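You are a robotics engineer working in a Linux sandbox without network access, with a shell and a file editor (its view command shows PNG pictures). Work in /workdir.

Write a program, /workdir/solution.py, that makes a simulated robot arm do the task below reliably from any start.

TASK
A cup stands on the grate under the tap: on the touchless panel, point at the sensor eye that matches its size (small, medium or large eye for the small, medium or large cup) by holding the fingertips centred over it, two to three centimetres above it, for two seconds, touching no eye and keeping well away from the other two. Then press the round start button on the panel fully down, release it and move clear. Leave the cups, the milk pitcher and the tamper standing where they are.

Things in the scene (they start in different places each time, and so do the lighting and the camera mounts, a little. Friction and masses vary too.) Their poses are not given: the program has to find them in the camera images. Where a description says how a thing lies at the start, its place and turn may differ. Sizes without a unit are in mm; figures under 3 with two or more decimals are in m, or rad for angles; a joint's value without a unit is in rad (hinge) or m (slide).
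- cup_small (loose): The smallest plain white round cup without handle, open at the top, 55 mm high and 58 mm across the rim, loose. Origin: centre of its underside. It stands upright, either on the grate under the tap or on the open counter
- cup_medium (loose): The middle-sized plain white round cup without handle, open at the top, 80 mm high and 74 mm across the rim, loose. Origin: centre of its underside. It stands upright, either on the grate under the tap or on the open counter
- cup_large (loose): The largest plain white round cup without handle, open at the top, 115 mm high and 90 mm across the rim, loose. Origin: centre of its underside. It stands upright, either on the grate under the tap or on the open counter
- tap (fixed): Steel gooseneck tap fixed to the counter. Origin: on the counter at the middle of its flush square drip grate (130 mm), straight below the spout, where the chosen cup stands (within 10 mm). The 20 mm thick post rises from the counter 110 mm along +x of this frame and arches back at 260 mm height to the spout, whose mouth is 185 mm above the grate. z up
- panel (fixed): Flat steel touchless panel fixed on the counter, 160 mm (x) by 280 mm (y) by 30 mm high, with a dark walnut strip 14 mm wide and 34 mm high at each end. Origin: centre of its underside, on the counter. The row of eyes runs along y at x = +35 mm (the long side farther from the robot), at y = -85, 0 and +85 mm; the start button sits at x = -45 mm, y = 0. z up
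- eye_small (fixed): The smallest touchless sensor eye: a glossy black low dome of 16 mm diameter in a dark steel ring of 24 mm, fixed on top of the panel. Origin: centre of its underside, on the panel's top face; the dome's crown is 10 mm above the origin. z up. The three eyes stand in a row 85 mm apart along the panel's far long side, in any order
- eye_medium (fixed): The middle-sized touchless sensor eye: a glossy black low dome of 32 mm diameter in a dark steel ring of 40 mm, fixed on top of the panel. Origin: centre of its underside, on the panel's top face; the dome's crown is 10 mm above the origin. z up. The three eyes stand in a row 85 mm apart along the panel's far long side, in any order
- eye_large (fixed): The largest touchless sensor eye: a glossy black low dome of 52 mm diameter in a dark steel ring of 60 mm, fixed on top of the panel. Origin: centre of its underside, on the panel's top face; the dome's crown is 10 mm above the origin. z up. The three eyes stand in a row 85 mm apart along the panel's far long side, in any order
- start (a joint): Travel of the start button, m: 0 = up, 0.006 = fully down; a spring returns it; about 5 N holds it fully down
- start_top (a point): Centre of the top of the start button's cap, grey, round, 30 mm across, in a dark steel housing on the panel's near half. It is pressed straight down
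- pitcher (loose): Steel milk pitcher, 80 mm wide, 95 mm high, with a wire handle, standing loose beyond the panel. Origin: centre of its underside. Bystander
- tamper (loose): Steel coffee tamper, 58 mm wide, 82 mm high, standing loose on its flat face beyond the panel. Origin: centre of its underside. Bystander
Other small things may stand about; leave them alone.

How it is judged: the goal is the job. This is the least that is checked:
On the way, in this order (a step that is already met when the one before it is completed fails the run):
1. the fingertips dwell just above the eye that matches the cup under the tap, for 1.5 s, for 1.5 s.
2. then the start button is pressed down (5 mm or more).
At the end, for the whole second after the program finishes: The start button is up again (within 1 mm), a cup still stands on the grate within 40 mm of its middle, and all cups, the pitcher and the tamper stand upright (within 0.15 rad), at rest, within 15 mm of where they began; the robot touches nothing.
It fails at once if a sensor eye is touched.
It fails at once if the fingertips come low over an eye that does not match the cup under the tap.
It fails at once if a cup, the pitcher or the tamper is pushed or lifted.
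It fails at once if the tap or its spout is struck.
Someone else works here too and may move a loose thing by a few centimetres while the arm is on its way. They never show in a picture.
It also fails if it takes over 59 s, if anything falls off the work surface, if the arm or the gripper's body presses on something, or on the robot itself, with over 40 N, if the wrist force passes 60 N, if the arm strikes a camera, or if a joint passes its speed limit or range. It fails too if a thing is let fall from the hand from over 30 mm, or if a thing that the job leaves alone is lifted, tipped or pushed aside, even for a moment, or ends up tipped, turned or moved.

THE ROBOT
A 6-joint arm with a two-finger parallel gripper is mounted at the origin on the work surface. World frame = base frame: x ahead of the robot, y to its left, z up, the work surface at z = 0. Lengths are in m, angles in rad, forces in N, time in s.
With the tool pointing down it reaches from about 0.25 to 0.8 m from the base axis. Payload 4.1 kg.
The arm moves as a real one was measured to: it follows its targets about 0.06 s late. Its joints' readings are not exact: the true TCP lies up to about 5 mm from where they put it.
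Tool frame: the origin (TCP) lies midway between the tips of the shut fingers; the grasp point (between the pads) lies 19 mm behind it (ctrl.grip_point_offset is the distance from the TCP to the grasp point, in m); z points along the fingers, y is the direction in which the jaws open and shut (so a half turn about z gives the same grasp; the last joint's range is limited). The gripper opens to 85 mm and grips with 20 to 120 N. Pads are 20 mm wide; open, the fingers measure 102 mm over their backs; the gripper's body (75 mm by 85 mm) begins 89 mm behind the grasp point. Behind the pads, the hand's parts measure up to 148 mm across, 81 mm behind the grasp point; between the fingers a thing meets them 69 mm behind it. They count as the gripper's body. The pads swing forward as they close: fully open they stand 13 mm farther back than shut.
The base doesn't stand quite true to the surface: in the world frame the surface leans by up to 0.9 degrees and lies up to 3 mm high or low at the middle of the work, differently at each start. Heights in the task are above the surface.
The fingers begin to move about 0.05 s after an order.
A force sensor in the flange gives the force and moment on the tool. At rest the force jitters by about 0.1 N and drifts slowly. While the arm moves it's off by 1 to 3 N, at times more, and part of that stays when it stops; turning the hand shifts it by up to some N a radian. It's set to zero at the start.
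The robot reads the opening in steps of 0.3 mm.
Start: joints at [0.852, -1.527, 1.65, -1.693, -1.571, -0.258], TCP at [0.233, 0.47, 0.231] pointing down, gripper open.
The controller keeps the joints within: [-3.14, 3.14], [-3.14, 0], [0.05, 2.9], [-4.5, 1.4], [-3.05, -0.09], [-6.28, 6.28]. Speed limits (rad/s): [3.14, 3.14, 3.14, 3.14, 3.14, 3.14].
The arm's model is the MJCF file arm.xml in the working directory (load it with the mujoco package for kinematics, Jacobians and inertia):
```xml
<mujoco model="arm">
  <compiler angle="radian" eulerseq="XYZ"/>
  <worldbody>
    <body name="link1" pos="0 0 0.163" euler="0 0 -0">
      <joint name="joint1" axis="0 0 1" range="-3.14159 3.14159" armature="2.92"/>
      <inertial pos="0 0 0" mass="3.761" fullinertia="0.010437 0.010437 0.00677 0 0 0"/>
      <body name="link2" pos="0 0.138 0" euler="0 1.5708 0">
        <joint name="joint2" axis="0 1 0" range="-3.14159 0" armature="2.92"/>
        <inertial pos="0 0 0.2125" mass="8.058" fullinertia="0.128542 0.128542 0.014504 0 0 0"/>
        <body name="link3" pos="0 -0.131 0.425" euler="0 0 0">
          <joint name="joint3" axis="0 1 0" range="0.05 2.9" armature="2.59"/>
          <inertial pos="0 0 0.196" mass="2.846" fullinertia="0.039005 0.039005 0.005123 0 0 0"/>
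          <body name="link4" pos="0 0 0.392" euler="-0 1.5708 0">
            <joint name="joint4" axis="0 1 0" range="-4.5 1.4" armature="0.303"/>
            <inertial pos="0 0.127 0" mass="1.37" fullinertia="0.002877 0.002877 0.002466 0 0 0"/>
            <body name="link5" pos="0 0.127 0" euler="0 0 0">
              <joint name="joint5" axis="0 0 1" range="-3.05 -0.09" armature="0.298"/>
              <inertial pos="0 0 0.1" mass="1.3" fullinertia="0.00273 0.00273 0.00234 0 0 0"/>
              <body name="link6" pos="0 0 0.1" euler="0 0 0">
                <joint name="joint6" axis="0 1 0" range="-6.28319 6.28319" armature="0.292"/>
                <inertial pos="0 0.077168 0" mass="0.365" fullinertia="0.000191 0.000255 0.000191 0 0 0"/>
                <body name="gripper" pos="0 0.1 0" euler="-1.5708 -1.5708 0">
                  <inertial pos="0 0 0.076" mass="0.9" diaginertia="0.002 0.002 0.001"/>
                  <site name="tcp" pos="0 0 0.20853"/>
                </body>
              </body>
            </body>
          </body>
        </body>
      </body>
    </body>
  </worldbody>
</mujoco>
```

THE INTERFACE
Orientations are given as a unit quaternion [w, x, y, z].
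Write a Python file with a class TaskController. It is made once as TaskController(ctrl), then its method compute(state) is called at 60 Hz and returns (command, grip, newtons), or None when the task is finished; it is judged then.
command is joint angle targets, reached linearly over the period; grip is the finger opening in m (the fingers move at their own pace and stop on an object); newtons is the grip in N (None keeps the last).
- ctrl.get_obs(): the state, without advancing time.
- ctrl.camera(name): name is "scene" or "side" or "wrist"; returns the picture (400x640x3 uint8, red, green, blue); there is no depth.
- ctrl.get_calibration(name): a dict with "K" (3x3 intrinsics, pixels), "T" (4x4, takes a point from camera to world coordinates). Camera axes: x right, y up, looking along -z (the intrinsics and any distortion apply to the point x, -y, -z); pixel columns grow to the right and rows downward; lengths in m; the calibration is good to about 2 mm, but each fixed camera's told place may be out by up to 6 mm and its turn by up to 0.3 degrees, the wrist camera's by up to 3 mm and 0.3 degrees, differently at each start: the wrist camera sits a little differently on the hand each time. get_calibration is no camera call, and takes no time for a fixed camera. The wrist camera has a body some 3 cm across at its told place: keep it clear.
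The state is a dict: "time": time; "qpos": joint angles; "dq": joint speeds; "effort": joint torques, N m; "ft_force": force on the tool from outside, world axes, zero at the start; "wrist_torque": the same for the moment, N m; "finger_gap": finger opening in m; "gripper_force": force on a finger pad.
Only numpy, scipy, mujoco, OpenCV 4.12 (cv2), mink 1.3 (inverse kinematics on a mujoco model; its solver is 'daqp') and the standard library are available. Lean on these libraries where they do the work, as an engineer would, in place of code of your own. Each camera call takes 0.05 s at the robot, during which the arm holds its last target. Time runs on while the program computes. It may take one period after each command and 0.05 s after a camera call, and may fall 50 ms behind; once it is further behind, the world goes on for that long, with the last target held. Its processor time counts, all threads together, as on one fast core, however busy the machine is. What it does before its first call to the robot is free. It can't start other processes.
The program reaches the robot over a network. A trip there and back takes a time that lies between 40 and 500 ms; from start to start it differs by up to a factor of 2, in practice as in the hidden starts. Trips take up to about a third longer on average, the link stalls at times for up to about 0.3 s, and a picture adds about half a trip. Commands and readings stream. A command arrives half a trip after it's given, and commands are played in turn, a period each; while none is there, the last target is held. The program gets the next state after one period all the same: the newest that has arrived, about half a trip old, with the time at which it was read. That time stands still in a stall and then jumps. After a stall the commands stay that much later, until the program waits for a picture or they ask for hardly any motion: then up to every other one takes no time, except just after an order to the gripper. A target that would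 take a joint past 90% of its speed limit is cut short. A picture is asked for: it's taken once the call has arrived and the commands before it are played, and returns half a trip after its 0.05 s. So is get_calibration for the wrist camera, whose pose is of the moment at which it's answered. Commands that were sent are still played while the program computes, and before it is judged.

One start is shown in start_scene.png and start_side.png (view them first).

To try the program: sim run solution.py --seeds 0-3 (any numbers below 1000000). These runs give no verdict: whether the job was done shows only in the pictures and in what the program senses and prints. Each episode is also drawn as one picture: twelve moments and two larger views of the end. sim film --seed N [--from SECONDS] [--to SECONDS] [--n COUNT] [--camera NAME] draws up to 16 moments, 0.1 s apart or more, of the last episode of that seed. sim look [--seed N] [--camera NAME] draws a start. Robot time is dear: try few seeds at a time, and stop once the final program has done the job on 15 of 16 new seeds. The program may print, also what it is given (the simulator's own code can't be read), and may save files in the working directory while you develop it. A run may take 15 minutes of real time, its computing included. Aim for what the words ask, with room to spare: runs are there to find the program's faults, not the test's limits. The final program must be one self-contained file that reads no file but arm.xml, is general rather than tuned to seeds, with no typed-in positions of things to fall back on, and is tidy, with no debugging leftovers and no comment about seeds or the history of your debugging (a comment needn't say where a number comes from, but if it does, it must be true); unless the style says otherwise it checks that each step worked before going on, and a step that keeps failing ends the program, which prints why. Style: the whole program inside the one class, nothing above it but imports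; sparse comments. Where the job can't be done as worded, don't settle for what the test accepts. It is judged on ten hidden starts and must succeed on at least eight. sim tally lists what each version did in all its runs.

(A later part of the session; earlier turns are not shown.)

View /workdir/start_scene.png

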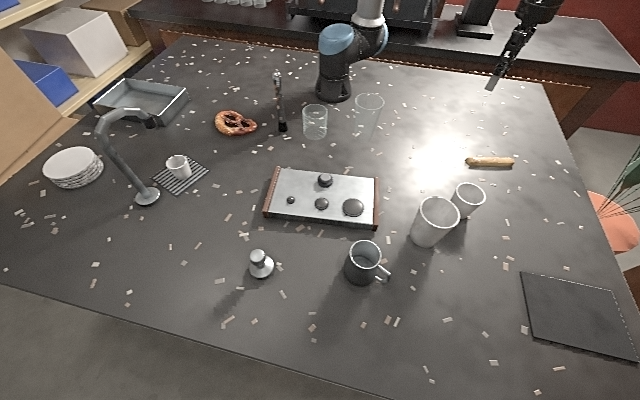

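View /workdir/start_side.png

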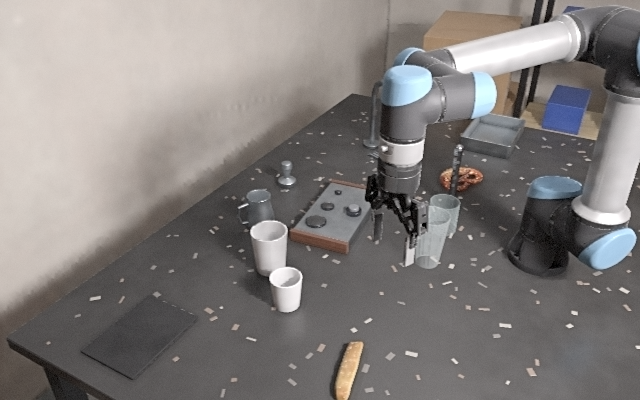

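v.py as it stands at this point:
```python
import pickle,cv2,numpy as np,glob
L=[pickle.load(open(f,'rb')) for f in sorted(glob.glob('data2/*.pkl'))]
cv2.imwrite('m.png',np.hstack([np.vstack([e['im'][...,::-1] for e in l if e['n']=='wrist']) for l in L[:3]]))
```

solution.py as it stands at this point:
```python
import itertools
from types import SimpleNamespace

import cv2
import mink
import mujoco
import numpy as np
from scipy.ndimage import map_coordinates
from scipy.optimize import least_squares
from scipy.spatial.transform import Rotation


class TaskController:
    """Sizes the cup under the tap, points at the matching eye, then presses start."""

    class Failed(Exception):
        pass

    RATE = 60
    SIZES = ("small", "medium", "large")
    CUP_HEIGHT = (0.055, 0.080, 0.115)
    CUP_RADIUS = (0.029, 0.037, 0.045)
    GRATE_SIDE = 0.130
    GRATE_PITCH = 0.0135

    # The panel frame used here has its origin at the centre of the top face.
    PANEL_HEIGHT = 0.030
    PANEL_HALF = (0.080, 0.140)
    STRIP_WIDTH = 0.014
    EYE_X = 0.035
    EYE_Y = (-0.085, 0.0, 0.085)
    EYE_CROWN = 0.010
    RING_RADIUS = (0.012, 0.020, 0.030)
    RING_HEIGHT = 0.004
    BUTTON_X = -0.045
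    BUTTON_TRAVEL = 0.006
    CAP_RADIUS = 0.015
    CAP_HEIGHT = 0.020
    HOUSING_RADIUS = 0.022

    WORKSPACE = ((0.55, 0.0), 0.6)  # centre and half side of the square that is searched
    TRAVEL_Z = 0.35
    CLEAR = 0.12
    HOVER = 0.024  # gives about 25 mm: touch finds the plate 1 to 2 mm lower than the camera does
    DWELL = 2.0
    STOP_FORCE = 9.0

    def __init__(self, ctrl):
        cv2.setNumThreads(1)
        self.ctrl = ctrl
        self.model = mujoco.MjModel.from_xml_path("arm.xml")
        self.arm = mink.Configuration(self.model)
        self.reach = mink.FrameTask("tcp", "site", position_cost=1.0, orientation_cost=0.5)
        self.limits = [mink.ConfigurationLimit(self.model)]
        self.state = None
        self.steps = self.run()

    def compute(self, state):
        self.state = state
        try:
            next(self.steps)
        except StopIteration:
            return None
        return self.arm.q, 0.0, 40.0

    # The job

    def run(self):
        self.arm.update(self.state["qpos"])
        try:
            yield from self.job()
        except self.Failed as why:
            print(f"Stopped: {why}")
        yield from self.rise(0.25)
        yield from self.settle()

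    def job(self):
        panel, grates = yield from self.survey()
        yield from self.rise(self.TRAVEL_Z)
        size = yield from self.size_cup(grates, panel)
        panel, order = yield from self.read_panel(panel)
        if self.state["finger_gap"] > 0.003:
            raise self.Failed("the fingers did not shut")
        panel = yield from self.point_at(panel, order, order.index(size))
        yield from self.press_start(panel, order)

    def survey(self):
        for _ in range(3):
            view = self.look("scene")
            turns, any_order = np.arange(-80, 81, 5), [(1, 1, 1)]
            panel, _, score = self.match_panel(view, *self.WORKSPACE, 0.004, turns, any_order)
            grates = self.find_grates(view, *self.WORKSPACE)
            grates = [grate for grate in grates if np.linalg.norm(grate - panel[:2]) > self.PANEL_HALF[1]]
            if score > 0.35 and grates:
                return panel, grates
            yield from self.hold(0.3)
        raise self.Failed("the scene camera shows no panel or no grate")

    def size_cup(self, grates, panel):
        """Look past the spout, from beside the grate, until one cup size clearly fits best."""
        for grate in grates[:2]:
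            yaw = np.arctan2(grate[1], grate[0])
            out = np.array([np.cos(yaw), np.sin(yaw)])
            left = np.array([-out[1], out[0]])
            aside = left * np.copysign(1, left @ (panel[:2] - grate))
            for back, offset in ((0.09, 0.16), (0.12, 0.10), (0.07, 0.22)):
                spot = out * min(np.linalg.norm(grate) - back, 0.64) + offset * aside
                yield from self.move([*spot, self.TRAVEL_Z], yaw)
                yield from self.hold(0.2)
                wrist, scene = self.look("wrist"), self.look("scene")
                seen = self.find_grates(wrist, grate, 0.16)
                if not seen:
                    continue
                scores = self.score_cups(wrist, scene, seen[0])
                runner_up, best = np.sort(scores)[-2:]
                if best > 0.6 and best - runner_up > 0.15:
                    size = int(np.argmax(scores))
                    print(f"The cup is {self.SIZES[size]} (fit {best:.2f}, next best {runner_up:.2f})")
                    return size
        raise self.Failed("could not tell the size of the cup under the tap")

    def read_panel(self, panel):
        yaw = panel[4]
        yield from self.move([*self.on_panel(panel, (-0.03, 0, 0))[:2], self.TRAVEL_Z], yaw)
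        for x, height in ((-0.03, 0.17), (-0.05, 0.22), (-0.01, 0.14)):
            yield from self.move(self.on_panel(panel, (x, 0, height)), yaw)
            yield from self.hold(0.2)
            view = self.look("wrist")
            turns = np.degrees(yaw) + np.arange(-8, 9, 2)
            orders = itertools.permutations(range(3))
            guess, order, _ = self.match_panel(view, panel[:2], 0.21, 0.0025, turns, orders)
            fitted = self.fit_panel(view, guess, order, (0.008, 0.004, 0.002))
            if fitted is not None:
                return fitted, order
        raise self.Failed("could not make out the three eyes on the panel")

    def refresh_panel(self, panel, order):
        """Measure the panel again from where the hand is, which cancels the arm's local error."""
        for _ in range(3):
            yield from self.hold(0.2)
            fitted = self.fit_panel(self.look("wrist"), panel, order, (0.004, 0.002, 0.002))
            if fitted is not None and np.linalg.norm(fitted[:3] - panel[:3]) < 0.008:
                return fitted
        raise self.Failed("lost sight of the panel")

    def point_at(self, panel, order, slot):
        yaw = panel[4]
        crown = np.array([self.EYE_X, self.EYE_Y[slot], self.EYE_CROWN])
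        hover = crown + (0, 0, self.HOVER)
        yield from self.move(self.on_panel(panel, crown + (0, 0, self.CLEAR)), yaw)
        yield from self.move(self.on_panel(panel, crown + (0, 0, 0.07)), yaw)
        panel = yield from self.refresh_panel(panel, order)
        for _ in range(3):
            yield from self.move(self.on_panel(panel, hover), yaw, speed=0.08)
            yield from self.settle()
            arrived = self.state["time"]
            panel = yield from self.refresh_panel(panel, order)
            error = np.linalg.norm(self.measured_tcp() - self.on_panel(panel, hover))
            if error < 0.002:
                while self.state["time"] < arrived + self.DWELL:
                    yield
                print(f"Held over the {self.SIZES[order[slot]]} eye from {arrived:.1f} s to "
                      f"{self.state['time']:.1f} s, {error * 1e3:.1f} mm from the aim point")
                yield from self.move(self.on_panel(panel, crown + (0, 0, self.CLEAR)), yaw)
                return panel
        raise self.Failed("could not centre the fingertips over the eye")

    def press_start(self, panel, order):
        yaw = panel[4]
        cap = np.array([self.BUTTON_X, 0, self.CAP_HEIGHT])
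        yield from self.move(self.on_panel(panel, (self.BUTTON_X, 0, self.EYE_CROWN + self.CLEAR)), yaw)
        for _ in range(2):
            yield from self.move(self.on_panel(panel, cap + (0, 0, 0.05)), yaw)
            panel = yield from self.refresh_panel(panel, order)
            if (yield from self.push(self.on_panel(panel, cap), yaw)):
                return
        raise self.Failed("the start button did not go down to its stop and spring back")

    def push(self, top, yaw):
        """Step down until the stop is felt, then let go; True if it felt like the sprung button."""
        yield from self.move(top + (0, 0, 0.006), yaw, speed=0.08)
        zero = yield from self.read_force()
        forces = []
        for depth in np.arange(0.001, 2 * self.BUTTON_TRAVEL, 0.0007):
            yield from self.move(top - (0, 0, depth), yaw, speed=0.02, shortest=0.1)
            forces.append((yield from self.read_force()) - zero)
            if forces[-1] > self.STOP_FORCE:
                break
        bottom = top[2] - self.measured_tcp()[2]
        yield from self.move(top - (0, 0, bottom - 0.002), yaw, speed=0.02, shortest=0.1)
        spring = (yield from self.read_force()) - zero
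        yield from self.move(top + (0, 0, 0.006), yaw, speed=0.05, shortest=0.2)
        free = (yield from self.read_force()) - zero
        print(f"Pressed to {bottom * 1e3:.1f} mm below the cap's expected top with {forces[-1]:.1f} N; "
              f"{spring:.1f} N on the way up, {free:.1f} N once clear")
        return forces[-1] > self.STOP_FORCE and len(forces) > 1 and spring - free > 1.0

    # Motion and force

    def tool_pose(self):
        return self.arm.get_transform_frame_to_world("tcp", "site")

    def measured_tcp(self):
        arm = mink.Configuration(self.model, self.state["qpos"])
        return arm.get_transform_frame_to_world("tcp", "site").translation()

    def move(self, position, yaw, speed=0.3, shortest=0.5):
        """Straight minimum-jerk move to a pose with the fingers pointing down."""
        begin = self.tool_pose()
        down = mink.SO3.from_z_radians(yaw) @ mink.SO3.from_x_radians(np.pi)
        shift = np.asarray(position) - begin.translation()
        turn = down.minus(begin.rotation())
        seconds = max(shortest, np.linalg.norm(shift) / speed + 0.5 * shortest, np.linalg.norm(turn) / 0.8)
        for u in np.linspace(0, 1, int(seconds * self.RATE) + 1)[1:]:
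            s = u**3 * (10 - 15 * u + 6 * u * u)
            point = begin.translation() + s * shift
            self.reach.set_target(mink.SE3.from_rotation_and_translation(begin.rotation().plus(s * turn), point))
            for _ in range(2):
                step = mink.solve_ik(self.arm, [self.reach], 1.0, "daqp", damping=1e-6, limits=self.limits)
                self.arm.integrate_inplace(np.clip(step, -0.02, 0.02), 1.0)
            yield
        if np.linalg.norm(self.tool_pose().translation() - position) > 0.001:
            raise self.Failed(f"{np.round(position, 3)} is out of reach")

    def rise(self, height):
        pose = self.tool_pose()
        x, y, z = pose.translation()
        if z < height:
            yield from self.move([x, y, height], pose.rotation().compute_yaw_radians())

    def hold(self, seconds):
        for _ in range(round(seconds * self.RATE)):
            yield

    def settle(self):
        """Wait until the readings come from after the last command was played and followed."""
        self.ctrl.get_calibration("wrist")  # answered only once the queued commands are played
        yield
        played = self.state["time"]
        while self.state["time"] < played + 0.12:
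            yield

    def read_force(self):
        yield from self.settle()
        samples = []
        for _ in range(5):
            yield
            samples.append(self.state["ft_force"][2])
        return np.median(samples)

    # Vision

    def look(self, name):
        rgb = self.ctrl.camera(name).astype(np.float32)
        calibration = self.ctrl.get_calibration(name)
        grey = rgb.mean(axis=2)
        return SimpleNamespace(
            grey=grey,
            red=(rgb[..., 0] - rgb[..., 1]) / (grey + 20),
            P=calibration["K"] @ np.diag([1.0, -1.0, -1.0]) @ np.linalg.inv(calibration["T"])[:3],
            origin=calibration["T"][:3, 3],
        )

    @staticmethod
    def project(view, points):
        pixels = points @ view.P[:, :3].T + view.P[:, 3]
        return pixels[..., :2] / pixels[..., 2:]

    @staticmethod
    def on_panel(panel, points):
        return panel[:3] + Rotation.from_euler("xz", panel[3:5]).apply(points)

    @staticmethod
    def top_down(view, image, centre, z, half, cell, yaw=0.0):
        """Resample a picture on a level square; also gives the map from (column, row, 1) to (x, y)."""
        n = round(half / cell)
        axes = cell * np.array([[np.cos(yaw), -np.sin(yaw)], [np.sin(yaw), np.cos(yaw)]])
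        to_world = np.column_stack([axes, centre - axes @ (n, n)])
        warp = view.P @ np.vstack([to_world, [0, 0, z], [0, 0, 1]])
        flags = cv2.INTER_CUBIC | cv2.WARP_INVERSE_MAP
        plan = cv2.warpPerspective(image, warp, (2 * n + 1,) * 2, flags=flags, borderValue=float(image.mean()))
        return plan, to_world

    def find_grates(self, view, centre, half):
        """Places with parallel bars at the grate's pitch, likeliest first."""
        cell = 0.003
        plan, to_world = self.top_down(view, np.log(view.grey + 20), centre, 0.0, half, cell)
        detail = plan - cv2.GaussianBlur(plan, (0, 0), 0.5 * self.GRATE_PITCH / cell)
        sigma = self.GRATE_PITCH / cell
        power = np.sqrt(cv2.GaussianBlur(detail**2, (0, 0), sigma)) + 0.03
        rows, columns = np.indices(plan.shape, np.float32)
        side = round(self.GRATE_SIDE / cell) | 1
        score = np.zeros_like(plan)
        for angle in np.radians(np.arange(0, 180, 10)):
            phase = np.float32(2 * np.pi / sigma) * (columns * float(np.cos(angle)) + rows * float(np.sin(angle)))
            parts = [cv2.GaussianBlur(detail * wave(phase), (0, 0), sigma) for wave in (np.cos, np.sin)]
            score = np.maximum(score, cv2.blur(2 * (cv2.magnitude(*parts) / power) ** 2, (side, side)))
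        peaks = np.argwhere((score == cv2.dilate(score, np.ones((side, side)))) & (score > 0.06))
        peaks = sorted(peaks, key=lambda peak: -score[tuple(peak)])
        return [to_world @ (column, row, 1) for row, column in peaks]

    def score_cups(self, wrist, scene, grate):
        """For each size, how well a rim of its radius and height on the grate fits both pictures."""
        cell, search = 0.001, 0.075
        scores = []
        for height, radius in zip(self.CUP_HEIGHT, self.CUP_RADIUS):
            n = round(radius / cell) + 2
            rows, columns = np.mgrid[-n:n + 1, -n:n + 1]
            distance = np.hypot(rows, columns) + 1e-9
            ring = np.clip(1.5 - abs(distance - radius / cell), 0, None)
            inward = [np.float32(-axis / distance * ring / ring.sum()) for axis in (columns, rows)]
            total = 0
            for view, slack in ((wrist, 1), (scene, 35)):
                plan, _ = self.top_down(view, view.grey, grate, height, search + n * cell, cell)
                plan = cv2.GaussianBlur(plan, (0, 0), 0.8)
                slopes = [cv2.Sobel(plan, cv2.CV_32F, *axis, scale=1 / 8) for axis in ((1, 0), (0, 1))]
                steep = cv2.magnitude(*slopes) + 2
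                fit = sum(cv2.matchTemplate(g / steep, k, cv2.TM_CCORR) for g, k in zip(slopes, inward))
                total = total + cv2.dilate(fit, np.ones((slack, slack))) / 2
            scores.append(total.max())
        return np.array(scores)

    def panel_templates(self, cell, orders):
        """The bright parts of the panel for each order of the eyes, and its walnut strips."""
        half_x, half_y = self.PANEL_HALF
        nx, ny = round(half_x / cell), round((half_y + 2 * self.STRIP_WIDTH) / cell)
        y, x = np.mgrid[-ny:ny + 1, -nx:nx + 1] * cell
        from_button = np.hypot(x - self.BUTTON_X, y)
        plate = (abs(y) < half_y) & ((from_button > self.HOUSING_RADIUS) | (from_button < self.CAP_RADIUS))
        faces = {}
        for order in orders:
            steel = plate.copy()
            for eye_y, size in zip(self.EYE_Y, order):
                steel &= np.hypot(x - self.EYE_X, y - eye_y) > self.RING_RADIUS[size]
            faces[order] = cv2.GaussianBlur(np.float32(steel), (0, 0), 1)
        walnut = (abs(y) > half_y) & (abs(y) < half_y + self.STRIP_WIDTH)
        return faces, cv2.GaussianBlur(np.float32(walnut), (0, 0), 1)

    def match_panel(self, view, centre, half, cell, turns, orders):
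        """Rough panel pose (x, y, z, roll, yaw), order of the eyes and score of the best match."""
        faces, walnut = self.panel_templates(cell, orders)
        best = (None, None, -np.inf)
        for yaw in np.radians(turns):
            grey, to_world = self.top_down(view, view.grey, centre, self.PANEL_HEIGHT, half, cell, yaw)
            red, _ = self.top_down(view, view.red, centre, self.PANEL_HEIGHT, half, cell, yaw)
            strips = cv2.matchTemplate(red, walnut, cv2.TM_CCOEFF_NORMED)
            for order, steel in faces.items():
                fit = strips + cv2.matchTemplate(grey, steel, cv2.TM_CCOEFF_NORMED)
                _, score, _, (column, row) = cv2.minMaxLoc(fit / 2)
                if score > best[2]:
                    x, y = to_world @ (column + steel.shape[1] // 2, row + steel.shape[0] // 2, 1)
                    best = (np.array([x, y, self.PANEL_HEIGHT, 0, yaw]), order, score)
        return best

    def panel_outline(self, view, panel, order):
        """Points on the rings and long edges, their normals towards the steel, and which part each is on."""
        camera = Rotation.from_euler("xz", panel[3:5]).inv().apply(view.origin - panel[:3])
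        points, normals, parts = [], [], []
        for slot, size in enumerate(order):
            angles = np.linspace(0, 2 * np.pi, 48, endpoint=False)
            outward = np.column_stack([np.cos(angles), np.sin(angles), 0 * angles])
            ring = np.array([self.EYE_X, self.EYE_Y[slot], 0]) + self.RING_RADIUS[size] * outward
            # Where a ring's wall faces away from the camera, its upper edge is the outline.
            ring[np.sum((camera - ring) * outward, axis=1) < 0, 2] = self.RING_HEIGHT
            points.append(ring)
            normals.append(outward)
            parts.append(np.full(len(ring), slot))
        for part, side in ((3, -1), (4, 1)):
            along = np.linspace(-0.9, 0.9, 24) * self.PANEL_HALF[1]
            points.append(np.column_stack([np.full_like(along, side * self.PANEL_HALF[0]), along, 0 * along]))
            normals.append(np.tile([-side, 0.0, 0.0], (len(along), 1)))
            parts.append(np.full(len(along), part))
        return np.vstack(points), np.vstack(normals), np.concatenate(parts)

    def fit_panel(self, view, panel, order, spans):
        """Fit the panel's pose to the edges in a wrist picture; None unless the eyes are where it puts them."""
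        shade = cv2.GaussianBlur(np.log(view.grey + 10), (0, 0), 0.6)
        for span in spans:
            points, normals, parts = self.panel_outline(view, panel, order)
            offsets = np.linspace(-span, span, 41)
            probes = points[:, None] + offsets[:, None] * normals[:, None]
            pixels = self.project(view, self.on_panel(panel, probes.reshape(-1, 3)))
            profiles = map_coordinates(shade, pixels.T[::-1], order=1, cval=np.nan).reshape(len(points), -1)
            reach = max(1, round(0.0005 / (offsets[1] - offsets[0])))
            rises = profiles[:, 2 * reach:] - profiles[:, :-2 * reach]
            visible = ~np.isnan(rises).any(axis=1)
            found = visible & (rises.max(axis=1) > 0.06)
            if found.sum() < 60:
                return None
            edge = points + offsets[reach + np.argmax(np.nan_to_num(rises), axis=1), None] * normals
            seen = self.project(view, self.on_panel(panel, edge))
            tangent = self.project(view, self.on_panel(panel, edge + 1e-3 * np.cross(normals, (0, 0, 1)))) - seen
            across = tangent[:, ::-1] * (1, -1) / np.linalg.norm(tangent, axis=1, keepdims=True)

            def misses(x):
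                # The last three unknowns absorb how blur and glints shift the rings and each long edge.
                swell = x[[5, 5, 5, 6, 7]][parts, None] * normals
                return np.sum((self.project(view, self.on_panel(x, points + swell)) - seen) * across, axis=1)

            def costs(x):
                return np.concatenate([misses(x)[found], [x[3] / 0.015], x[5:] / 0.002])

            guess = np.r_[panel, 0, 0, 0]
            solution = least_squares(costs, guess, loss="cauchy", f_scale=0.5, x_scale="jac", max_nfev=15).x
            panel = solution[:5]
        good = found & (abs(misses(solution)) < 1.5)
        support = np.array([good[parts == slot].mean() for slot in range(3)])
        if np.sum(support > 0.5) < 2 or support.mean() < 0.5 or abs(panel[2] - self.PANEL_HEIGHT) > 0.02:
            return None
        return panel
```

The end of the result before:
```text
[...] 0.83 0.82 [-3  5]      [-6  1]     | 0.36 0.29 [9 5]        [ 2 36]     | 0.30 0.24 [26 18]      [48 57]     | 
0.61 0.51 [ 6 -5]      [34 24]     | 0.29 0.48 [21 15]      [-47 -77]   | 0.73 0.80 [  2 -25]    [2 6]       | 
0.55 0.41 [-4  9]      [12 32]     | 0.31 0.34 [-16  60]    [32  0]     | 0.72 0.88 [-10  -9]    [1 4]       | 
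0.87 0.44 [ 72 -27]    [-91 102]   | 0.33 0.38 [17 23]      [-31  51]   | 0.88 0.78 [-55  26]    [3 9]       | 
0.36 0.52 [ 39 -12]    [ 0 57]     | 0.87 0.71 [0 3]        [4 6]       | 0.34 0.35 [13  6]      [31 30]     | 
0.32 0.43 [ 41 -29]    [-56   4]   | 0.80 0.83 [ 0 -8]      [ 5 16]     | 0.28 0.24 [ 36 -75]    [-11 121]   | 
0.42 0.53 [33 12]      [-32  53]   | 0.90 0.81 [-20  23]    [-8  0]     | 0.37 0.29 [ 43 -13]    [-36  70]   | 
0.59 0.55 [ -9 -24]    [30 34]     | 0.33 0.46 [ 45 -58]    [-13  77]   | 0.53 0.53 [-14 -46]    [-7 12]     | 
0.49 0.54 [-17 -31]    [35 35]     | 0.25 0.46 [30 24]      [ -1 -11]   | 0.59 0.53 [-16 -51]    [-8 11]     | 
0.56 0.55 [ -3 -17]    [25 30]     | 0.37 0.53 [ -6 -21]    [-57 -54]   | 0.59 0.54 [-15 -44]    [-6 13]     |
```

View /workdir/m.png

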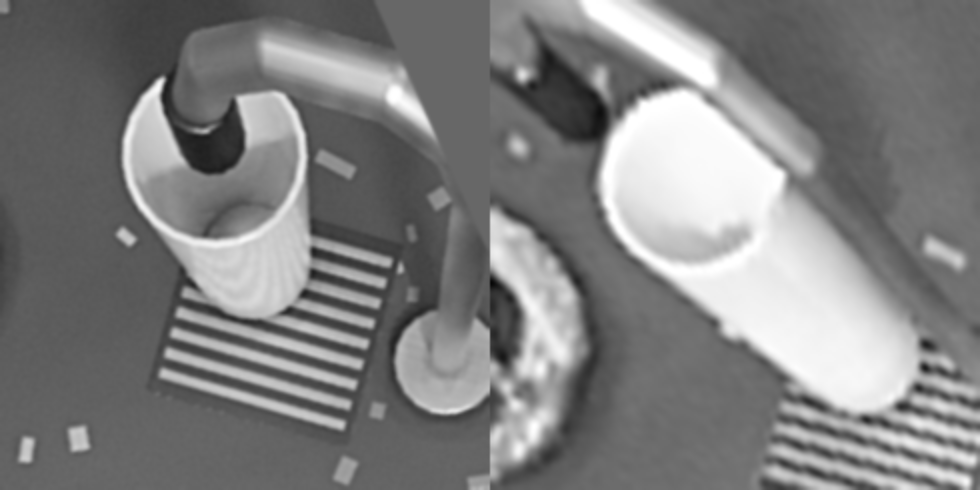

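```bash
cd /workdir; python - <<'E'
s=open('solution.py').read()
s=s.replace("""            for back, offset in ((0.09, 0.16), (0.12, 0.10), (0.07, 0.22)):
                spot = out * min(np.linalg.norm(grate) - back, 0.64) + offset * aside
""","""            for offset in (0.18, -0.22, -0.14, 0.26):
                spot = out * min(np.linalg.norm(grate) - 0.09, 0.64) + offset * aside
""").replace("Look past the spout, from beside the grate, until","Look past the spout, from either side of the grate, until")
s=s.replace("""            for view, slack in ((wrist, 1), (scene, 35)):""","""            for view, slack in ((wrist, 1), (scene, 41)):  # the cameras may disagree by 20 cells either way""")
open('solution.py','w').write(s)
E
sim run solution.py --seeds 109;  sim run solution.py --seeds 3; sim run solution.py --seeds 200-205 | grep -v drawn
```

```text
seed 109: ran (31.69 s, 0.35 s of it while the program computed)
  peaks (forces smoothed over 0.04 s; joint_speed as a share of its limit): {'wrist_N': 12.35, 'joint_speed': 0.41}
  printed:
    The cup is large (fit 0.67, next best 0.44)
    Held over the large eye from 15.0 s to 17.0 s, 0.1 mm from the aim point
    Pressed to 6.9 mm below the cap's expected top with 10.9 N; 3.4 N on the way up, -0.3 N once clear
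seed 109 drawn, picture: /workdir/pics/film_30_109.png
1 run
seed 3: ran (25.47 s, 0.51 s of it while the program computed)
  peaks (forces smoothed over 0.04 s; joint_speed as a share of its limit): {'wrist_N': 13.8, 'joint_speed': 0.36}
  printed:
    The cup is large (fit 0.83, next best 0.54)
    Held over the large eye from 9.8 s to 11.8 s, 0.4 mm from the aim point
    Pressed to 8.2 mm below the cap's expected top with 12.5 N; 3.2 N on the way up, -0.6 N once clear
seed 3 drawn, picture: /workdir/pics/film_31_3.png
1 run
seed 200: ran (22.08 s, 0.66 s of it while the program computed)
  peaks (forces smoothed over 0.04 s; joint_speed as a share of its limit): {'wrist_N': 9.95, 'joint_speed': 0.36}
  printed:
    The cup is large (fit 0.81, next best 0.45)
    Held over the large eye from 10.0 s to 12.0 s, 0.9 mm from the aim point
    Pressed to 2.6 mm below the cap's expected top with 9.3 N; 2.9 N on the way up, -0.7 N once clear
seed 201: ran (23.8 s, 0.56 s of it while the program computed)
  peaks (forces smoothed over 0.04 s; joint_speed as a share of its limit): {'wrist_N': 13.45, 'joint_speed': 0.38}
  printed:
    The cup is large (fit 0.81, next best 0.45)
    Held over the large eye from 10.0 s to 12.0 s, 0.4 mm from the aim point
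    Pressed to 5.4 mm below the cap's expected top with 12.4 N; 3.9 N on the way up, -0.7 N once clear
seed 202: ran (24.02 s, 0.64 s of it while the program computed)
  peaks (forces smoothed over 0.04 s; joint_speed as a share of its limit): {'wrist_N': 19.86, 'joint_speed': 0.34}
  printed:
    The cup is medium (fit 0.83, next best 0.36)
    Held over the medium eye from 10.0 s to 12.0 s, 0.7 mm from the aim point
    Pressed to 4.4 mm below the cap's expected top with 18.4 N; 4.0 N on the way up, 0.1 N once clear
seed 203: ran (23.26 s, 0.6 s of it while the program computed)
  peaks (forces smoothed over 0.04 s; joint_speed as a share of its limit): {'wrist_N': 19.3, 'joint_speed': 0.38}
  printed:
    The cup is large (fit 0.80, next best 0.32)
    Held over the large eye from 9.9 s to 12.1 s, 0.3 mm from the aim point
    Pressed to 3.7 mm below the cap's expected top with 17.1 N; 3.3 N on the way up, -0.5 N once clear
seed 204: ran (25.71 s, 0.42 s of it while the program computed)
  peaks (forces smoothed over 0.04 s; joint_speed as a share of its limit): {'wrist_N': 11.08, 'joint_speed': 0.38}
  printed:
    The cup is medium (fit 0.89, next best 0.30)
    Held over the medium eye from 10.9 s to 12.9 s, 0.4 mm from the aim point
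    Pressed to 4.7 mm below the cap's expected top with 9.9 N; 3.5 N on the way up, -0.7 N once clear
seed 205: ran (28.1 s, 0.51 s of it while the program computed)
  peaks (forces smoothed over 0.04 s; joint_speed as a share of its limit): {'wrist_N': 20.52, 'joint_speed': 0.37}
  printed:
    The cup is medium (fit 0.86, next best 0.40)
    Held over the medium eye from 10.7 s to 12.7 s, 0.5 mm from the aim point
    Pressed to 7.2 mm below the cap's expected top with 17.4 N; 2.6 N on the way up, -1.2 N once clear
6 run
```

```bash
cd /workdir; sim run solution.py --seeds 206-210 | grep -v drawn; sim run solution.py --seeds 211-215 | grep -v drawn
```

```text
seed 206: ran (24.45 s, 0.66 s of it while the program computed)
  peaks (forces smoothed over 0.04 s; joint_speed as a share of its limit): {'wrist_N': 18.53, 'joint_speed': 0.37}
  printed:
    The cup is large (fit 0.81, next best 0.42)
    Held over the large eye from 10.2 s to 12.2 s, 0.7 mm from the aim point
    Pressed to 5.8 mm below the cap's expected top with 16.7 N; 3.2 N on the way up, -0.7 N once clear
seed 207: ran (24.76 s, 0.73 s of it while the program computed)
  peaks (forces smoothed over 0.04 s; joint_speed as a share of its limit): {'wrist_N': 20.62, 'joint_speed': 0.36}
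  printed:
    The cup is small (fit 0.84, next best 0.34)
    Held over the small eye from 10.4 s to 12.4 s, 0.9 mm from the aim point
    Pressed to 5.4 mm below the cap's expected top with 17.6 N; 3.2 N on the way up, -1.5 N once clear
seed 208: ran (27.27 s, 0.77 s of it while the program computed)
  peaks (forces smoothed over 0.04 s; joint_speed as a share of its limit): {'wrist_N': 10.63, 'joint_speed': 0.34}
  printed:
    The cup is small (fit 0.85, next best 0.36)
    Held over the small eye from 11.0 s to 13.0 s, 0.5 mm from the aim point
    Pressed to 7.7 mm below the cap's expected top with 9.6 N; 3.3 N on the way up, -0.6 N once clear
seed 209: ran (26.08 s, 0.77 s of it while the program computed)
  peaks (forces smoothed over 0.04 s; joint_speed as a share of its limit): {'wrist_N': 22.85, 'joint_speed': 0.39}
  printed:
    The cup is large (fit 0.66, next best 0.40)
    Held over the large eye from 10.7 s to 12.7 s, 0.3 mm from the aim point
    Pressed to 7.3 mm below the cap's expected top with 20.5 N; 4.3 N on the way up, -0.6 N once clear
seed 210: ran (26.45 s, 0.52 s of it while the program computed)
  peaks (forces smoothed over 0.04 s; joint_speed as a share of its limit): {'wrist_N': 20.08, 'joint_speed': 0.36}
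  printed:
    The cup is large (fit 0.83, next best 0.47)
    Held over the large eye from 10.3 s to 12.3 s, 0.9 mm from the aim point
    Pressed to 5.9 mm below the cap's expected top with 18.4 N; 4.2 N on the way up, -0.3 N once clear
5 run
seed 211: ran (25.67 s, 0.48 s of it while the program computed)
  peaks (forces smoothed over 0.04 s; joint_speed as a share of its limit): {'wrist_N': 21.99, 'joint_speed': 0.33}
  printed:
    The cup is small (fit 0.80, next best 0.36)
    Held over the small eye from 10.0 s to 12.0 s, 0.4 mm from the aim point
    Pressed to 5.7 mm below the cap's expected top with 18.7 N; 2.6 N on the way up, -1.4 N once clear
seed 212: ran (27.82 s, 0.78 s of it while the program computed)
  peaks (forces smoothed over 0.04 s; joint_speed as a share of its limit): {'wrist_N': 17.43, 'joint_speed': 0.35}
  printed:
    The cup is large (fit 0.71, next best 0.50)
    Held over the large eye from 10.9 s to 12.9 s, 0.3 mm from the aim point
    Pressed to 7.4 mm below the cap's expected top with 15.0 N; 2.9 N on the way up, -0.9 N once clear
seed 213: ran (24.43 s, 0.81 s of it while the program computed)
  peaks (forces smoothed over 0.04 s; joint_speed as a share of its limit): {'wrist_N': 17.57, 'joint_speed': 0.37}
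  printed:
    The cup is large (fit 0.75, next best 0.46)
    Held over the large eye from 9.6 s to 11.6 s, 0.3 mm from the aim point
    Pressed to 7.3 mm below the cap's expected top with 15.7 N; 3.1 N on the way up, -0.4 N once clear
seed 214: ran (25.85 s, 0.82 s of it while the program computed)
  peaks (forces smoothed over 0.04 s; joint_speed as a share of its limit): {'wrist_N': 21.72, 'joint_speed': 0.36}
  printed:
    The cup is medium (fit 0.85, next best 0.34)
    Held over the medium eye from 10.4 s to 12.4 s, 0.7 mm from the aim point
    Pressed to 5.9 mm below the cap's expected top with 19.3 N; 2.8 N on the way up, -0.9 N once clear
seed 215: ran (24.62 s, 0.53 s of it while the program computed)
  peaks (forces smoothed over 0.04 s; joint_speed as a share of its limit): {'wrist_N': 21.48, 'joint_speed': 0.38}
  printed:
    The cup is medium (fit 0.82, next best 0.51)
    Held over the medium eye from 10.1 s to 12.2 s, 0.3 mm from the aim point
    Pressed to 4.4 mm below the cap's expected top with 19.3 N; 3.8 N on the way up, -1.1 N once clear
5 run
```

```bash
cd /workdir; cat > v.py <<'E'
import subprocess,cv2,numpy as np,glob
T=[]
for s in range(200,216):
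    p=subprocess.run(f'sim film --seed {s} --from 11.3 --to 11.5 --n 2 --camera wrist',shell=True,capture_output=True,text=True).stdout.split()[-1]
    w=cv2.imread(p)[:450,:600]; f=cv2.imread(glob.glob(f'pics/film_*_{s}.png')[0])
    t=np.hstack([cv2.resize(f[:225,:300],(360,270),interpolation=cv2.INTER_CUBIC)[30:230],cv2.resize(w,(267,200),interpolation=cv2.INTER_AREA),cv2.resize(f[775:1075,660:1140],(320,200),interpolation=cv2.INTER_AREA)])
    cv2.putText(t,str(s),(5,195),0,.7,(0,255,255),2); T.append(t)
cv2.imwrite('m.png',np.vstack([np.hstack(T[i:i+2]) for i in range(0,16,2)]))
E
python v.py; sim tally | tail -30; grep -n "DBG\|pickle\|seed" solution.py; awk 'length>120' solution.py; sed -n 215,400p solution.py
```

View /workdir/m.png

```text
version 1, probe.py: 1 runs, on seeds 1; peak wrist force 0 N, highest fall 0 mm, largest shift of a thing to be left alone 0 mm
version 2, probe.py: 6 runs, on seeds 1-6; peak wrist force 6 N, highest fall 0 mm, largest shift of a thing to be left alone 0 mm
version 3, solution.py: 2 runs, on seeds 0-1; peak wrist force 17 N, highest fall 0 mm, largest shift of a thing to be left alone 0 mm
version 4, solution.py: 6 runs, on seeds 2-7; peak wrist force 20 N, highest fall 0 mm, largest shift of a thing to be left alone 0 mm
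version 5, probe.py: 2 runs, on seeds 3-4; peak wrist force 22 N, highest fall 0 mm, largest shift of a thing to be left alone 0 mm
version 6, solution.py: 11 runs, on seeds 100-110; peak wrist force 20 N, highest fall 0 mm, largest shift of a thing to be left alone 0 mm
version 7, probe.py: 1 runs, on seeds 109; peak wrist force 4 N, highest fall 0 mm, largest shift of a thing to be left alone 0 mm
version 8, solution.py as it stands: 18 runs, on seeds 3,109,200-215; peak wrist force 23 N, highest fall 0 mm, largest shift of a thing to be left alone 0 mm
            s = u**3 * (10 - 15 * u + 6 * u * u)
            point = begin.translation() + s * shift
            self.reach.set_target(mink.SE3.from_rotation_and_translation(begin.rotation().plus(s * turn), point))
            for _ in range(2):
                step = mink.solve_ik(self.arm, [self.reach], 1.0, "daqp", damping=1e-6, limits=self.limits)
                self.arm.integrate_inplace(np.clip(step, -0.02, 0.02), 1.0)
            yield
        if np.linalg.norm(self.tool_pose().translation() - position) > 0.001:
            raise self.Failed(f"{np.round(position, 3)} is out of reach")

    def rise(self, height):
        pose = self.tool_pose()
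        x, y, z = pose.translation()
        if z < height:
            yield from self.move([x, y, height], pose.rotation().compute_yaw_radians())

    def hold(self, seconds):
        for _ in range(round(seconds * self.RATE)):
            yield

    def settle(self):
        """Wait until the readings come from after the last command was played and followed."""
        self.ctrl.get_calibration("wrist")  # answered only once the queued commands are played
        yield
        played = self.state["time"]
        while self.state["time"] < played + 0.12:
            yield

    def read_force(self):
        yield from self.settle()
        samples = []
        for _ in range(5):
            yield
            samples.append(self.state["ft_force"][2])
        return np.median(samples)

    # Vision

    def look(self, name):
        rgb = self.ctrl.camera(name).astype(np.float32)
        calibration = self.ctrl.get_calibration(name)
        grey = rgb.mean(axis=2)
        return SimpleNamespace(
            grey=grey,
            red=(rgb[..., 0] - rgb[..., 1]) / (grey + 20),
            P=calibration["K"] @ np.diag([1.0, -1.0, -1.0]) @ np.linalg.inv(calibration["T"])[:3],
            origin=calibration["T"][:3, 3],
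        )

    @staticmethod
    def project(view, points):
        pixels = points @ view.P[:, :3].T + view.P[:, 3]
        return pixels[..., :2] / pixels[..., 2:]

    @staticmethod
    def on_panel(panel, points):
        return panel[:3] + Rotation.from_euler("xz", panel[3:5]).apply(points)

    @staticmethod
    def top_down(view, image, centre, z, half, cell, yaw=0.0):
        """Resample a picture on a level square; also gives the map from (column, row, 1) to (x, y)."""
        n = round(half / cell)
        axes = cell * np.array([[np.cos(yaw), -np.sin(yaw)], [np.sin(yaw), np.cos(yaw)]])
        to_world = np.column_stack([axes, centre - axes @ (n, n)])
        warp = view.P @ np.vstack([to_world, [0, 0, z], [0, 0, 1]])
        flags = cv2.INTER_CUBIC | cv2.WARP_INVERSE_MAP
        plan = cv2.warpPerspective(image, warp, (2 * n + 1,) * 2, flags=flags, borderValue=float(image.mean()))
        return plan, to_world

    def find_grates(self, view, centre, half):
        """Places with parallel bars at the grate's pitch, likeliest first."""
        cell = 0.003
        plan, to_world = self.top_down(view, np.log(view.grey + 20), centre, 0.0, half, cell)
        detail = plan - cv2.GaussianBlur(plan, (0, 0), 0.5 * self.GRATE_PITCH / cell)
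        sigma = self.GRATE_PITCH / cell
        power = np.sqrt(cv2.GaussianBlur(detail**2, (0, 0), sigma)) + 0.03
        rows, columns = np.indices(plan.shape, np.float32)
        side = round(self.GRATE_SIDE / cell) | 1
        score = np.zeros_like(plan)
        for angle in np.radians(np.arange(0, 180, 10)):
            phase = np.float32(2 * np.pi / sigma) * (columns * float(np.cos(angle)) + rows * float(np.sin(angle)))
            parts = [cv2.GaussianBlur(detail * wave(phase), (0, 0), sigma) for wave in (np.cos, np.sin)]
            score = np.maximum(score, cv2.blur(2 * (cv2.magnitude(*parts) / power) ** 2, (side, side)))
        peaks = np.argwhere((score == cv2.dilate(score, np.ones((side, side)))) & (score > 0.06))
        peaks = sorted(peaks, key=lambda peak: -score[tuple(peak)])
        return [to_world @ (column, row, 1) for row, column in peaks]

    def score_cups(self, wrist, scene, grate):
        """For each size, how well a rim of its radius and height on the grate fits both pictures."""
        cell, search = 0.001, 0.075
        scores = []
        for height, radius in zip(self.CUP_HEIGHT, self.CUP_RADIUS):
            n = round(radius / cell) + 2
            rows, columns = np.mgrid[-n:n + 1, -n:n + 1]
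            distance = np.hypot(rows, columns) + 1e-9
            ring = np.clip(1.5 - abs(distance - radius / cell), 0, None)
            inward = [np.float32(-axis / distance * ring / ring.sum()) for axis in (columns, rows)]
            total = 0
            for view, slack in ((wrist, 1), (scene, 41)):  # the cameras may disagree by 20 cells either way
                plan, _ = self.top_down(view, view.grey, grate, height, search + n * cell, cell)
                plan = cv2.GaussianBlur(plan, (0, 0), 0.8)
                slopes = [cv2.Sobel(plan, cv2.CV_32F, *axis, scale=1 / 8) for axis in ((1, 0), (0, 1))]
                steep = cv2.magnitude(*slopes) + 2
                fit = sum(cv2.matchTemplate(g / steep, k, cv2.TM_CCORR) for g, k in zip(slopes, inward))
                total = total + cv2.dilate(fit, np.ones((slack, slack))) / 2
            scores.append(total.max())
        return np.array(scores)

    def panel_templates(self, cell, orders):
        """The bright parts of the panel for each order of the eyes, and its walnut strips."""
        half_x, half_y = self.PANEL_HALF
        nx, ny = round(half_x / cell), round((half_y + 2 * self.STRIP_WIDTH) / cell)
        y, x = np.mgrid[-ny:ny + 1, -nx:nx + 1] * cell
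        from_button = np.hypot(x - self.BUTTON_X, y)
        plate = (abs(y) < half_y) & ((from_button > self.HOUSING_RADIUS) | (from_button < self.CAP_RADIUS))
        faces = {}
        for order in orders:
            steel = plate.copy()
            for eye_y, size in zip(self.EYE_Y, order):
                steel &= np.hypot(x - self.EYE_X, y - eye_y) > self.RING_RADIUS[size]
            faces[order] = cv2.GaussianBlur(np.float32(steel), (0, 0), 1)
        walnut = (abs(y) > half_y) & (abs(y) < half_y + self.STRIP_WIDTH)
        return faces, cv2.GaussianBlur(np.float32(walnut), (0, 0), 1)

    def match_panel(self, view, centre, half, cell, turns, orders):
        """Rough panel pose (x, y, z, roll, yaw), order of the eyes and score of the best match."""
        faces, walnut = self.panel_templates(cell, orders)
        best = (None, None, -np.inf)
        for yaw in np.radians(turns):
            grey, to_world = self.top_down(view, view.grey, centre, self.PANEL_HEIGHT, half, cell, yaw)
            red, _ = self.top_down(view, view.red, centre, self.PANEL_HEIGHT, half, cell, yaw)
            strips = cv2.matchTemplate(red, walnut, cv2.TM_CCOEFF_NORMED)
            for order, steel in faces.items():
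                fit = strips + cv2.matchTemplate(grey, steel, cv2.TM_CCOEFF_NORMED)
                _, score, _, (column, row) = cv2.minMaxLoc(fit / 2)
                if score > best[2]:
                    x, y = to_world @ (column + steel.shape[1] // 2, row + steel.shape[0] // 2, 1)
                    best = (np.array([x, y, self.PANEL_HEIGHT, 0, yaw]), order, score)
        return best

    def panel_outline(self, view, panel, order):
        """Points on the rings and long edges, their normals towards the steel, and which part each is on."""
        camera = Rotation.from_euler("xz", panel[3:5]).inv().apply(view.origin - panel[:3])
        points, normals, parts = [], [], []
        for slot, size in enumerate(order):
            angles = np.linspace(0, 2 * np.pi, 48, endpoint=False)
            outward = np.column_stack([np.cos(angles), np.sin(angles), 0 * angles])
            ring = np.array([self.EYE_X, self.EYE_Y[slot], 0]) + self.RING_RADIUS[size] * outward
            # Where a ring's wall faces away from the camera, its upper edge is the outline.
            ring[np.sum((camera - ring) * outward, axis=1) < 0, 2] = self.RING_HEIGHT
            points.append(ring)
            normals.append(outward)
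            parts.append(np.full(len(ring), slot))
        for part, side in ((3, -1), (4, 1)):
            along = np.linspace(-0.9, 0.9, 24) * self.PANEL_HALF[1]
            points.append(np.column_stack([np.full_like(along, side * self.PANEL_HALF[0]), along, 0 * along]))
            normals.append(np.tile([-side, 0.0, 0.0], (len(along), 1)))
            parts.append(np.full(len(along), part))
        return np.vstack(points), np.vstack(normals), np.concatenate(parts)

    def fit_panel(self, view, panel, order, spans):
        """Fit the panel's pose to the edges in a wrist picture; None unless the eyes are where it puts them."""
        shade = cv2.GaussianBlur(np.log(view.grey + 10), (0, 0), 0.6)
        for span in spans:
            points, normals, parts = self.panel_outline(view, panel, order)
            offsets = np.linspace(-span, span, 41)
            probes = points[:, None] + offsets[:, None] * normals[:, None]
            pixels = self.project(view, self.on_panel(panel, probes.reshape(-1, 3)))
            profiles = map_coordinates(shade, pixels.T[::-1], order=1, cval=np.nan).reshape(len(points), -1)
            reach = max(1, round(0.0005 / (offsets[1] - offsets[0])))
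            rises = profiles[:, 2 * reach:] - profiles[:, :-2 * reach]
            visible = ~np.isnan(rises).any(axis=1)
            found = visible & (rises.max(axis=1) > 0.06)
            if found.sum() < 60:
                return None
            edge = points + offsets[reach + np.argmax(np.nan_to_num(rises), axis=1), None] * normals
            seen = self.project(view, self.on_panel(panel, edge))
            tangent = self.project(view, self.on_panel(panel, edge + 1e-3 * np.cross(normals, (0, 0, 1)))) - seen
            across = tangent[:, ::-1] * (1, -1) / np.linalg.norm(tangent, axis=1, keepdims=True)

            def misses(x):
                # The last three unknowns absorb how blur and glints shift the rings and each long edge.
                swell = x[[5, 5, 5, 6, 7]][parts, None] * normals
                return np.sum((self.project(view, self.on_panel(x, points + swell)) - seen) * across, axis=1)

            def costs(x):
```

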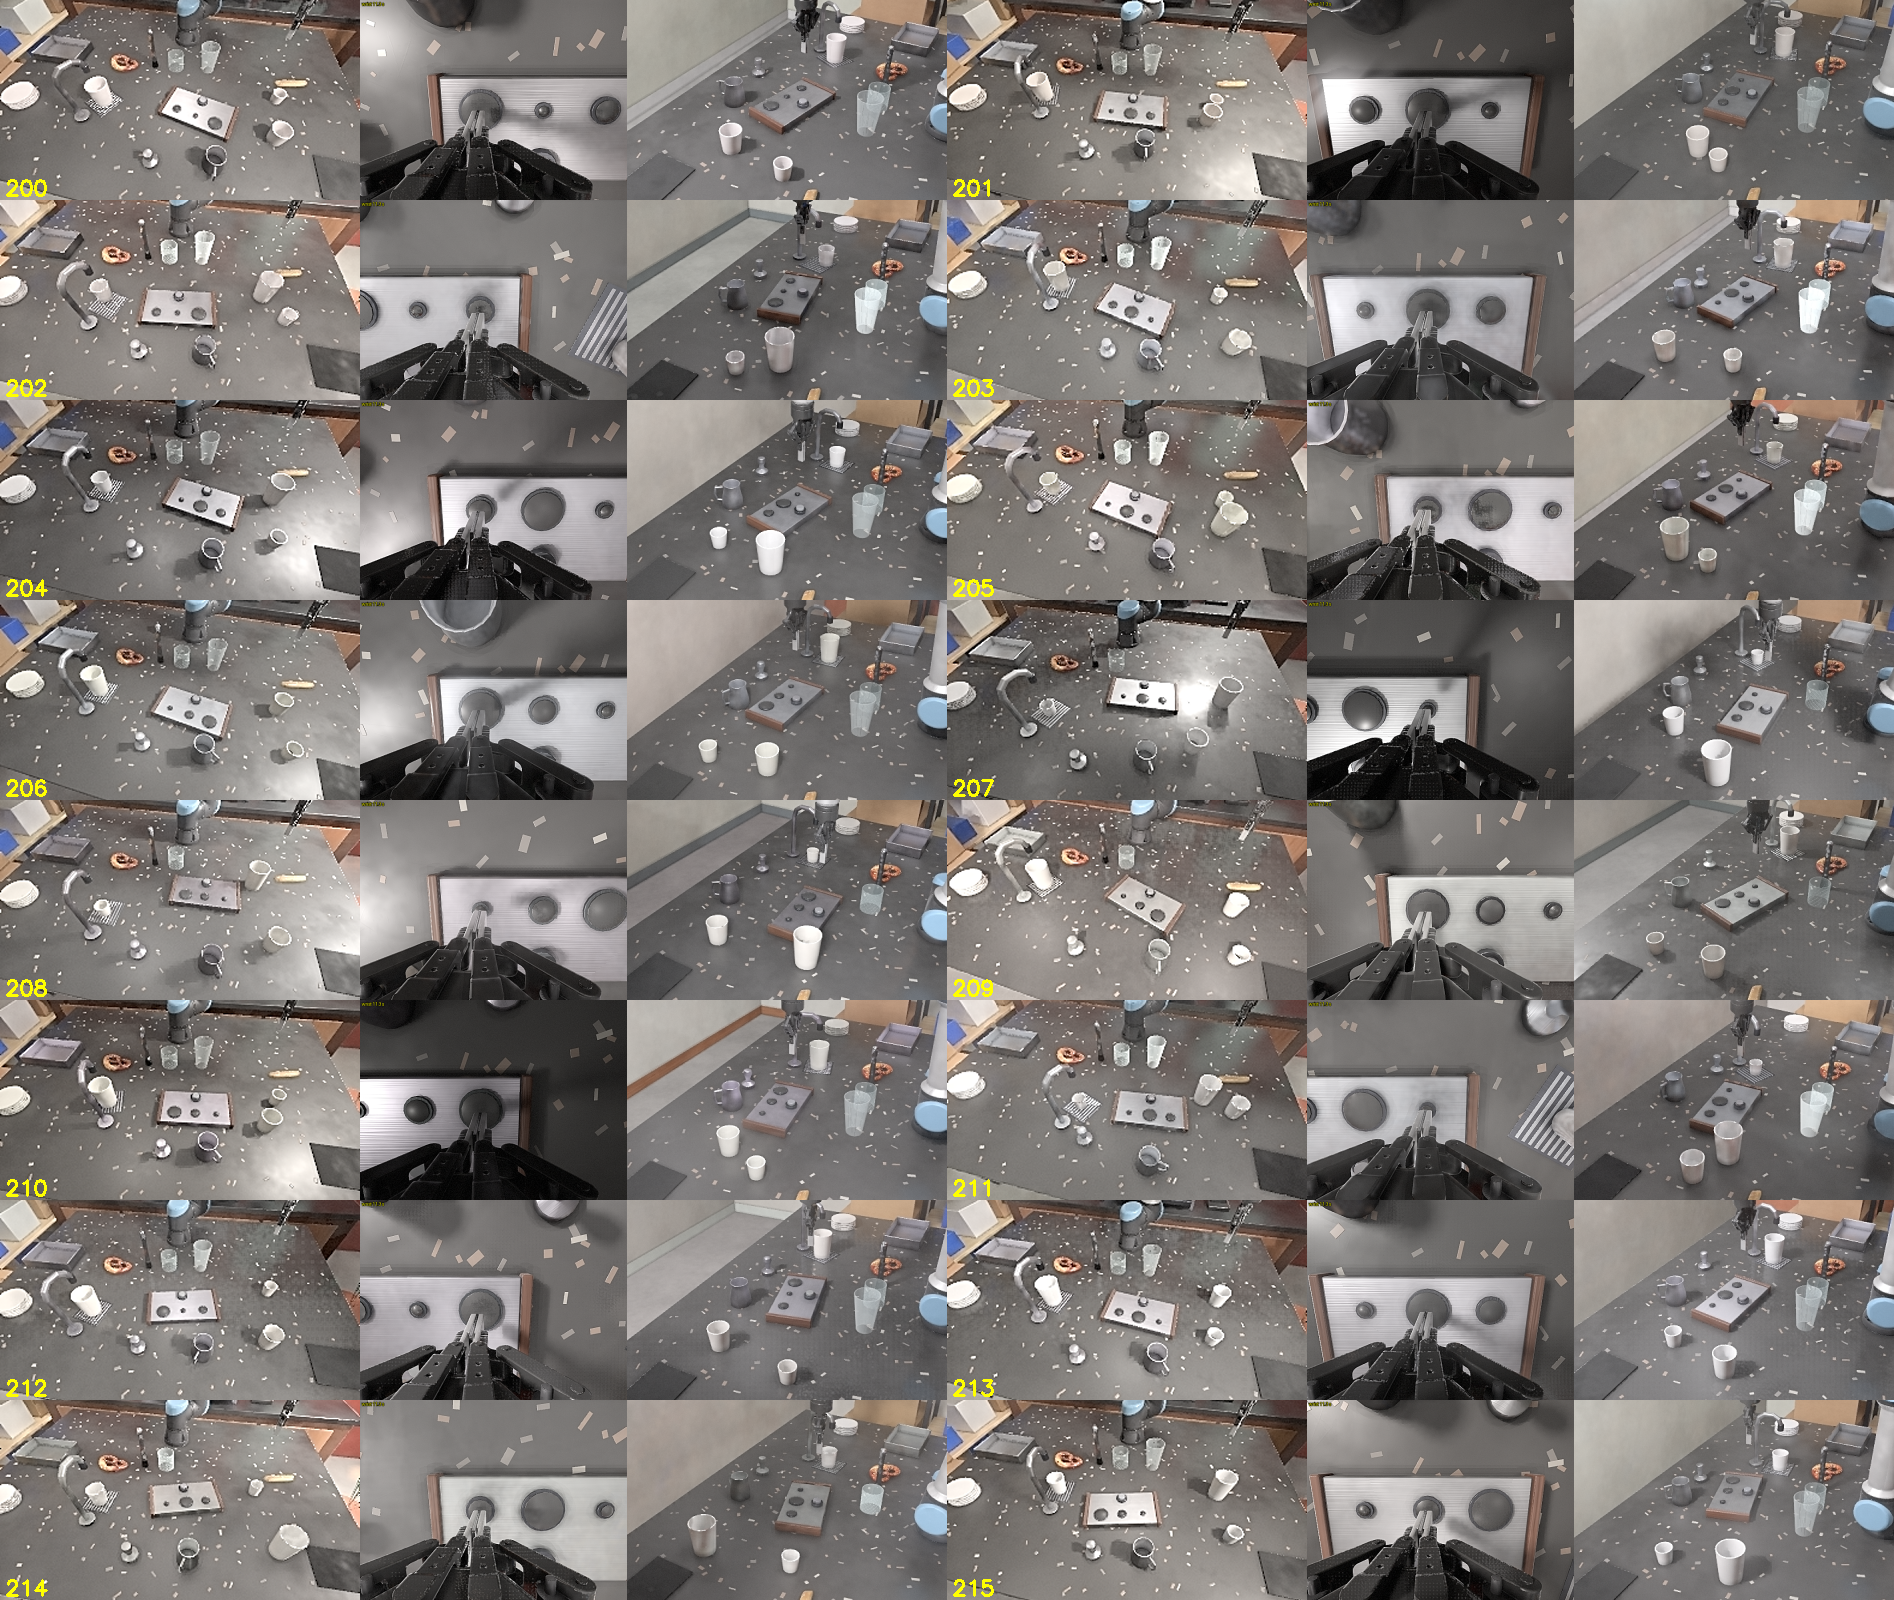

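```bash
cd /workdir; rm -rf data data2 probe.py r.py v.py t.py t2.py t3.py t4.py t5.py m.png m2.png s109.pkl __pycache__; ls
```

```text
arm.xml
pics
solution.py
start_scene.png
start_side.png
```

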